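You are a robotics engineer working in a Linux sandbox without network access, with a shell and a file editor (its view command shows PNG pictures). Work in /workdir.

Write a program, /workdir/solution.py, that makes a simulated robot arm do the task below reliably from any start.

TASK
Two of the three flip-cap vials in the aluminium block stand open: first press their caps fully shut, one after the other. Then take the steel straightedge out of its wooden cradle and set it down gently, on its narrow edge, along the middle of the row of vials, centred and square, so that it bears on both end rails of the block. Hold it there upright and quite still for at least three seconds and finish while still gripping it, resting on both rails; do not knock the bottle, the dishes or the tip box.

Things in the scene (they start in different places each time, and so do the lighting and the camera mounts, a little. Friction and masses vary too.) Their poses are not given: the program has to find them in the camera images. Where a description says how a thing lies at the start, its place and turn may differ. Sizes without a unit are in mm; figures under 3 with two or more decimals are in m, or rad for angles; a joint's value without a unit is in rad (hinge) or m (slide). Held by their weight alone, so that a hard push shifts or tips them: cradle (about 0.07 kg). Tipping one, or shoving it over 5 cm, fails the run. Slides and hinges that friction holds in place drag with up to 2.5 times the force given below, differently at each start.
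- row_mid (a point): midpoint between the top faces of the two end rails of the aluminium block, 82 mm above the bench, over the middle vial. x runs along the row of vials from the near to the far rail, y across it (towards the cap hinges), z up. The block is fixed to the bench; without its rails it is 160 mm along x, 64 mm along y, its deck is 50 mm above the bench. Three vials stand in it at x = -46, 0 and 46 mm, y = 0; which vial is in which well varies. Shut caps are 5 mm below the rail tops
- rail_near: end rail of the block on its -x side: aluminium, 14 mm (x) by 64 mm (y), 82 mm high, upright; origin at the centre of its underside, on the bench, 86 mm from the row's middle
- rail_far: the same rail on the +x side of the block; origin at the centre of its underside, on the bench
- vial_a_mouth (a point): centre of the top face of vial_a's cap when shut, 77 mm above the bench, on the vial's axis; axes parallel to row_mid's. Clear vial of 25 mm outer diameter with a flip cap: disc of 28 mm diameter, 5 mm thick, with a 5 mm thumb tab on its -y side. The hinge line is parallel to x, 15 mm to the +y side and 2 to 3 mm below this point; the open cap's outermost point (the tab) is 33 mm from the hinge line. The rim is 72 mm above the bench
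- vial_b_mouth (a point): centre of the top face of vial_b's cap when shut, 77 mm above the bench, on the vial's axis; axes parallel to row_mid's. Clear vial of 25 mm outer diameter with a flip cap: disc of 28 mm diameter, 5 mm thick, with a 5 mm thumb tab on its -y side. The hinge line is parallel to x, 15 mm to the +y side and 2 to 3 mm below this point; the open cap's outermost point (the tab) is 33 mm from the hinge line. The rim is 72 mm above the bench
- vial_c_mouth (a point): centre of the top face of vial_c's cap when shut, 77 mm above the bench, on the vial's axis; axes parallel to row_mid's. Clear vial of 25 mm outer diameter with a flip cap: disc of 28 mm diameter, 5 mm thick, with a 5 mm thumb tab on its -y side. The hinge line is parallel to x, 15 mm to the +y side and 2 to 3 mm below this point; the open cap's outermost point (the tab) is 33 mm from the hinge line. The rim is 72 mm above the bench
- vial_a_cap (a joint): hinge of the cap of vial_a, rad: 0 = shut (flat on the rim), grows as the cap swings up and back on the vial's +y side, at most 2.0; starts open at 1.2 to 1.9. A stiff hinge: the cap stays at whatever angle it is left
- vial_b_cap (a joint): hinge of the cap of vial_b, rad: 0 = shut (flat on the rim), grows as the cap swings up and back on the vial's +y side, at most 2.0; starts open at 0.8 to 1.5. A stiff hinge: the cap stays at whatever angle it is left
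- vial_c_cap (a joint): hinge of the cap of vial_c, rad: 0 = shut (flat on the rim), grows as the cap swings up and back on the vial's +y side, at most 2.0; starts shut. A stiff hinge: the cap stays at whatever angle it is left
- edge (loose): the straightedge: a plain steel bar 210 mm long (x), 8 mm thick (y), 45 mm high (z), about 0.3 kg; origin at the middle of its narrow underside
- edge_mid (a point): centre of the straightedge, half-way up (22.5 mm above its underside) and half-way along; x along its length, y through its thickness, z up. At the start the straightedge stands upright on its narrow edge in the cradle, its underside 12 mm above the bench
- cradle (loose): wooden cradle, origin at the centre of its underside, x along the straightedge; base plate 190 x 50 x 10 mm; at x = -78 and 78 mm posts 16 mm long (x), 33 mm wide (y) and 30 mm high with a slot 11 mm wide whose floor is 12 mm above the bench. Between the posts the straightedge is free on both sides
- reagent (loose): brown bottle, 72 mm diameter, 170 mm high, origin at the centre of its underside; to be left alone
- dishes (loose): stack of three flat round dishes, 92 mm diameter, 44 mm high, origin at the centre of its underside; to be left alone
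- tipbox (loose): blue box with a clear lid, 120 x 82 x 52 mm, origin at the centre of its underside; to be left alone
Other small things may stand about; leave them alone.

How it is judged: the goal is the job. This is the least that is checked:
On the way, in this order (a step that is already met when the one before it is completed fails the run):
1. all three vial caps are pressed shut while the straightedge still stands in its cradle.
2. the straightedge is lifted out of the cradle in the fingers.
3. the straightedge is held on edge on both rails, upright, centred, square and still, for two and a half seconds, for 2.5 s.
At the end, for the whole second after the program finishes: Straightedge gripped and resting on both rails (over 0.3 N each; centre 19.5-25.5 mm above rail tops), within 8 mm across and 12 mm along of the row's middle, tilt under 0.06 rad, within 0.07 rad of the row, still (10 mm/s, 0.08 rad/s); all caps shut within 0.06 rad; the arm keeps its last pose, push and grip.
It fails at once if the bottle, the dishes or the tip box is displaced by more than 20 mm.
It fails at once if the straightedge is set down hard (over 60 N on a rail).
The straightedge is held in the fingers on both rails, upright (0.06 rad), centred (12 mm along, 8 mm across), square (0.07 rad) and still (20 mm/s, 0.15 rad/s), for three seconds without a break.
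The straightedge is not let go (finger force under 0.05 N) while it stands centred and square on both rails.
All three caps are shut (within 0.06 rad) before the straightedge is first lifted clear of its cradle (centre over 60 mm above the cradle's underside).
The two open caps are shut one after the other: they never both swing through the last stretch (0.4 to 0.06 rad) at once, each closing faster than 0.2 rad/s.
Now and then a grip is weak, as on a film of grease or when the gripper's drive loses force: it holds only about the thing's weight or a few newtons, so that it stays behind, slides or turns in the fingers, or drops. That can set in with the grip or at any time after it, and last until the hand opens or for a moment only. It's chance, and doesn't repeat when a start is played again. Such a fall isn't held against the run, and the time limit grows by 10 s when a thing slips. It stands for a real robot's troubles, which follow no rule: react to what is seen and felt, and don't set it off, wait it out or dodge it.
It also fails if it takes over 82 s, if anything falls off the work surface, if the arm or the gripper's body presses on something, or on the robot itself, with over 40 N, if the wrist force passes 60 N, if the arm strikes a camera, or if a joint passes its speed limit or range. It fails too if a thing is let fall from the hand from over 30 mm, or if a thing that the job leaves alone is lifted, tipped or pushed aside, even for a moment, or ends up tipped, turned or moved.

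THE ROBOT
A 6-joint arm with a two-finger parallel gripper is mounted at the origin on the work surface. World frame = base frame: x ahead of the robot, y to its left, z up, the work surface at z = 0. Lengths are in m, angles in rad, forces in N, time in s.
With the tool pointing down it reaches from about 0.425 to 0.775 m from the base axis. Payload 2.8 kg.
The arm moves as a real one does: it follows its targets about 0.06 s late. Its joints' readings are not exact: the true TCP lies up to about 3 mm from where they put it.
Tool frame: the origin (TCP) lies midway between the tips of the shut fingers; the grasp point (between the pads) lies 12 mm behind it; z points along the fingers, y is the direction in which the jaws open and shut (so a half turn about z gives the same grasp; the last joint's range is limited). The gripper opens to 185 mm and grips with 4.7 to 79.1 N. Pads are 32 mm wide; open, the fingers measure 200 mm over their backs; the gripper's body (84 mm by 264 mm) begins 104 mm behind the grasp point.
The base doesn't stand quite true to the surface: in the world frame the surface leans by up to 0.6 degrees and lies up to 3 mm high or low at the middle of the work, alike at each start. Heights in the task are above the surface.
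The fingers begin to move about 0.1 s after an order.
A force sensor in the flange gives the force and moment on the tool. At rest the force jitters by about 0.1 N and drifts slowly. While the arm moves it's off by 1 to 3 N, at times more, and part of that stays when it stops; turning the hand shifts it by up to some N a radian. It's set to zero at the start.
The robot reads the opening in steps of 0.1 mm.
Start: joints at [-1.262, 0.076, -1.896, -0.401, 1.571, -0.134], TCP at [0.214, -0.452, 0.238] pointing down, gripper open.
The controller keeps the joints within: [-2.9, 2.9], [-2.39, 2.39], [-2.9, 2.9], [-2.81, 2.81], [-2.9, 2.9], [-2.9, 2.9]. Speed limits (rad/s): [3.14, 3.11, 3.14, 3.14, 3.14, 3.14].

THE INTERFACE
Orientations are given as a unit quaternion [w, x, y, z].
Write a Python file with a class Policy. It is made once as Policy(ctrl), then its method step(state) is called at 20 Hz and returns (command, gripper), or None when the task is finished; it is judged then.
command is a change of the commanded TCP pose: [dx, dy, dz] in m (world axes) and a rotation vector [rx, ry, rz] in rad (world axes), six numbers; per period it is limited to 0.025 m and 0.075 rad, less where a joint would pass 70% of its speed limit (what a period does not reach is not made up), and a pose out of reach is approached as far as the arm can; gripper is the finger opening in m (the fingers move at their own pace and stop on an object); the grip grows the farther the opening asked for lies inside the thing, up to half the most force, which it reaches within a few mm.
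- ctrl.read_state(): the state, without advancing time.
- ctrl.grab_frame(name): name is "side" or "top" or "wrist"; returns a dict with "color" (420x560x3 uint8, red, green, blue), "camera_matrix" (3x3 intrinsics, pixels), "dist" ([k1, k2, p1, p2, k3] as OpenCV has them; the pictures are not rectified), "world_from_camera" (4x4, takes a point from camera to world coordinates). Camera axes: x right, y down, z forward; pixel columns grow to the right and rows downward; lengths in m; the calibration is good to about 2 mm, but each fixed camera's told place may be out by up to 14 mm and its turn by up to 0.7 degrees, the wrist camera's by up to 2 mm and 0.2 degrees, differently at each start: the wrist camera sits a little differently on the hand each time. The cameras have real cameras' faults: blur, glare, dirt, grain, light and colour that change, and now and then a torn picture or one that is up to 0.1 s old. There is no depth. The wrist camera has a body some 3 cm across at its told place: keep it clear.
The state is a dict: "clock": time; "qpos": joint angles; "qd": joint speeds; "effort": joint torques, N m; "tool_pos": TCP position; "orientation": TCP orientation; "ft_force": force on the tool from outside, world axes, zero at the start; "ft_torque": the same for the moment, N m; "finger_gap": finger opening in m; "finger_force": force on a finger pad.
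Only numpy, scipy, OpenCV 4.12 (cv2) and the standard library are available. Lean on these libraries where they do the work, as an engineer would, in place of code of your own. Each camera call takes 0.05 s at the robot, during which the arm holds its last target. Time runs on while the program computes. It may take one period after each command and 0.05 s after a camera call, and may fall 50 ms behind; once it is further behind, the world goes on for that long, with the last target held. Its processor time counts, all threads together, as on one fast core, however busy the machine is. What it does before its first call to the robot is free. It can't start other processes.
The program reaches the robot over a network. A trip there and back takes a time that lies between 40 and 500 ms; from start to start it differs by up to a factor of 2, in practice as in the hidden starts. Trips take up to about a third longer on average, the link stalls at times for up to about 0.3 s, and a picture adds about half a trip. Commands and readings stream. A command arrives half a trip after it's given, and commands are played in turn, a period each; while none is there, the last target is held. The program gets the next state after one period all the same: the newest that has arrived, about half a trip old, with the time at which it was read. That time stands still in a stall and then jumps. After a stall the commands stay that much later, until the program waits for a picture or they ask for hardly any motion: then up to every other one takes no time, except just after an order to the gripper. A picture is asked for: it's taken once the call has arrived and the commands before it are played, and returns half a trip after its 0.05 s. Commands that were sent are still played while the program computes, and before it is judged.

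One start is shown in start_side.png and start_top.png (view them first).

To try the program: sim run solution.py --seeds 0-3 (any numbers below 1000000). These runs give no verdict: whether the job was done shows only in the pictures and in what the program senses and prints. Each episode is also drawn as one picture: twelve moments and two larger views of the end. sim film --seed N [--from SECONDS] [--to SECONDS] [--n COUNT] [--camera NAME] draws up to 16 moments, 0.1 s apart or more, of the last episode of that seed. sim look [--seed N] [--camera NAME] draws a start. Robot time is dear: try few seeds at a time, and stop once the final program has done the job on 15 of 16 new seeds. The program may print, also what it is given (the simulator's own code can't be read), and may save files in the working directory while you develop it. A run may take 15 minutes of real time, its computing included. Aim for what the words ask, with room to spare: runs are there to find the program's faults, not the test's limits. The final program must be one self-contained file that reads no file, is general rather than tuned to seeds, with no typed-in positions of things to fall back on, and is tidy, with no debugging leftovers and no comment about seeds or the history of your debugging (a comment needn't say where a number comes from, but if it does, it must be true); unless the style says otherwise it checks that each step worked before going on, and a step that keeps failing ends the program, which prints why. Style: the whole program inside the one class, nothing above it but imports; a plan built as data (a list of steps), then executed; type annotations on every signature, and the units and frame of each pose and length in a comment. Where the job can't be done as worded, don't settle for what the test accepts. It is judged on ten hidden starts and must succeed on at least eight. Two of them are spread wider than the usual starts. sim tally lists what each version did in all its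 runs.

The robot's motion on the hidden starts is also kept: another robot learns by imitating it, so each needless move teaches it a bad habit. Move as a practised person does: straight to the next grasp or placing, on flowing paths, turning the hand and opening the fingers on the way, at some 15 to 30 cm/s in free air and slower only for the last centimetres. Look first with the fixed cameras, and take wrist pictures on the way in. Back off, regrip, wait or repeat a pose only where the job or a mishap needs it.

```bash
cd /workdir; ls -la; sim --help; sim run --help; sim look --help; sim film --help; nproc; python3 -c "import numpy,scipy,cv2;print(numpy.__version__,scipy.__version__,cv2.__version__)"
```

View /workdir/start_side.png

View /workdir/start_top.png

```text
total 472
drwxr-xr-x  3 agent agent   4096 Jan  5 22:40 .
drwxr-xr-x 23 root  root    4096 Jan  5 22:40 ..
drwxr-xr-x  2 agent agent   4096 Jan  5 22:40 pics
-rw-r--r--  1 agent agent 244958 Jan  1  1970 start_side.png
-rw-r--r--  1 agent agent 224639 Jan  1  1970 start_top.png
usage: sim [-h] {run,look,film,tally} ...

positional arguments:
  {run,look,film,tally}

options:
  -h, --help            show this help message and exit
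usage: sim run [-h] [--seeds SEEDS] [--film] program

positional arguments:
  program

options:
  -h, --help     show this help message and exit
  --seeds SEEDS
  --film
usage: sim look [-h] [--seed SEED] [--camera CAMERA]

options:
  -h, --help       show this help message and exit
  --seed SEED
  --camera CAMERA
usage: sim film [-h] [--seed SEED] [--from START] [--to STOP] [--n N]
                [--camera CAMERA]

options:
  -h, --help       show this help message and exit
  --seed SEED
  --from START
  --to STOP
  --n N
  --camera CAMERA
4
2.3.5 1.16.1 4.12.0
```

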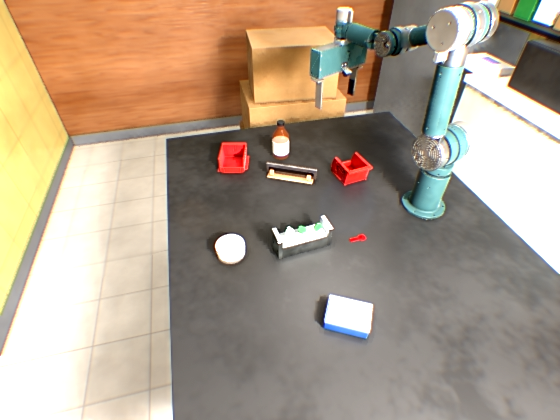

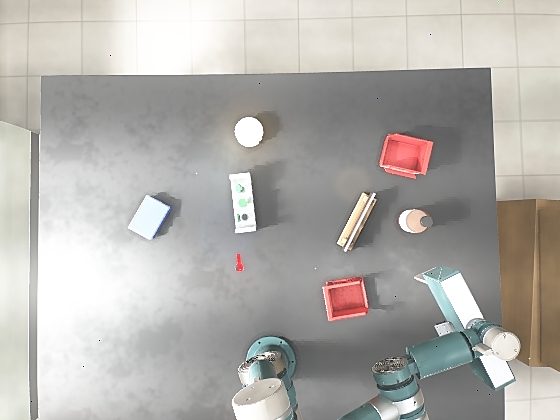

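```bash
cd /workdir; mkdir -p d; cat > probe.py <<'E'
import numpy as np, pickle, time, os
class Policy:
    def __init__(s,ctrl):
        s.c=ctrl
    def step(s,st):
        out={'st':st}
        print(st)
        for n in ('top','side','wrist'):
            f=s.c.grab_frame(n); out[n]=f
            print(n,s.c.read_state()['clock'],f['camera_matrix'].round(1).tolist(),f['dist'],'\n',np.round(f['world_from_camera'],3), list(f))
        k=len([x for x in os.listdir('d') if x.startswith('p')])
        pickle.dump(out,open('d/p%d_%d.pkl'%(k,int(out['top']['color'].sum())%1000),'wb'))
        return None
E
sim run probe.py --seeds 0; ls d pics; for i in 1 2 3 4 5 6; do sim look --seed $i --camera top; done; sim look --seed 0 --camera wrist; sim tally
```

```text
seed 0: ran (1.76 s)
  peaks (forces smoothed over 0.04 s; joint_speed as a share of its limit): {'wrist_N': 0.15, 'joint_speed': 0.0}
  printed:
    {'clock': 0.0, 'qpos': array([-1.26200546,  0.07675652, -1.89644782, -0.40047387,  1.5707991 ,
           -0.13400373]), 'qd': array([ 0.00067408, -0.000528  , -0.00089667, -0.00110386, -0.00141149,
           -0.000128  ]), 'effort': array([ 1.26708236e-01, -2.07110768e+01,  2.37185803e+01, -5.41692635e+00,
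           -1.36715218e-03,  9.09726355e-03]), 'tool_pos': array([ 0.21410317, -0.4513082 ,  0.23770954]), 'orientation': array([-6.22587124e-04,  8.45122737e-01, -5.34571440e-01, -7.40005578e-04]), 'ft_force': array([0., 0., 0.]), 'ft_torque': array([-3.37365866e-05, -4.74684552e-04,  2.87141622e-04]), 'finger_force': 0.0, 'finger_gap': 0.18457199999999999}
    top 0.1167 [[424.4, 0.0, 271.6], [0.0, 424.4, 191.6], [0.0, 0.0, 1.0]] [ 0.16 -0.22  0.    0.    0.  ] 
     [[ 0.005 -0.998  0.057  0.482]
     [-1.    -0.006 -0.004 -0.016]
     [ 0.004 -0.057 -0.998  1.411]
     [ 0.     0.     0.     1.   ]] ['color', 'camera_matrix', 'dist', 'world_from_camera']
    side 0.2667 [[343.7, 0.0, 281.6], [0.0, 343.2, 212.8], [0.0, 0.0, 1.0]] [-0.05363  0.0599   0.00045  0.00134 -0.0205 ] 
     [[-0.966  0.171 -0.193  0.779]
     [ 0.258  0.653 -0.712  0.8  ]
     [ 0.005 -0.738 -0.675  0.85 ]
     [ 0.     0.     0.     1.   ]] ['color', 'camera_matrix', 'dist', 'world_from_camera']
    wrist 0.425 [[425.9, 0.0, 276.8], [0.0, 425.9, 190.0], [0.0, 0.0, 1.0]] [0. 0. 0. 0. 0.] 
     [[-0.904 -0.417 -0.094  0.249]
     [-0.428  0.882  0.199 -0.514]
     [-0.     0.22  -0.975  0.448]
     [ 0.     0.     0.     1.   ]] ['color', 'camera_matrix', 'dist', 'world_from_camera']
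1 run
d:
p0_264.pkl

pics:
picture: /workdir/pics/look_1.png
picture: /workdir/pics/look_2.png
picture: /workdir/pics/look_3.png
picture: /workdir/pics/look_4.png
picture: /workdir/pics/look_5.png
picture: /workdir/pics/look_6.png
picture: /workdir/pics/look_7.png
version 1, probe.py: 1 runs, on seeds 0; peak wrist force 0 N, highest fall 0 mm, largest shift of a thing to be left alone 0 mm
The program as it stands hasn't run.
```

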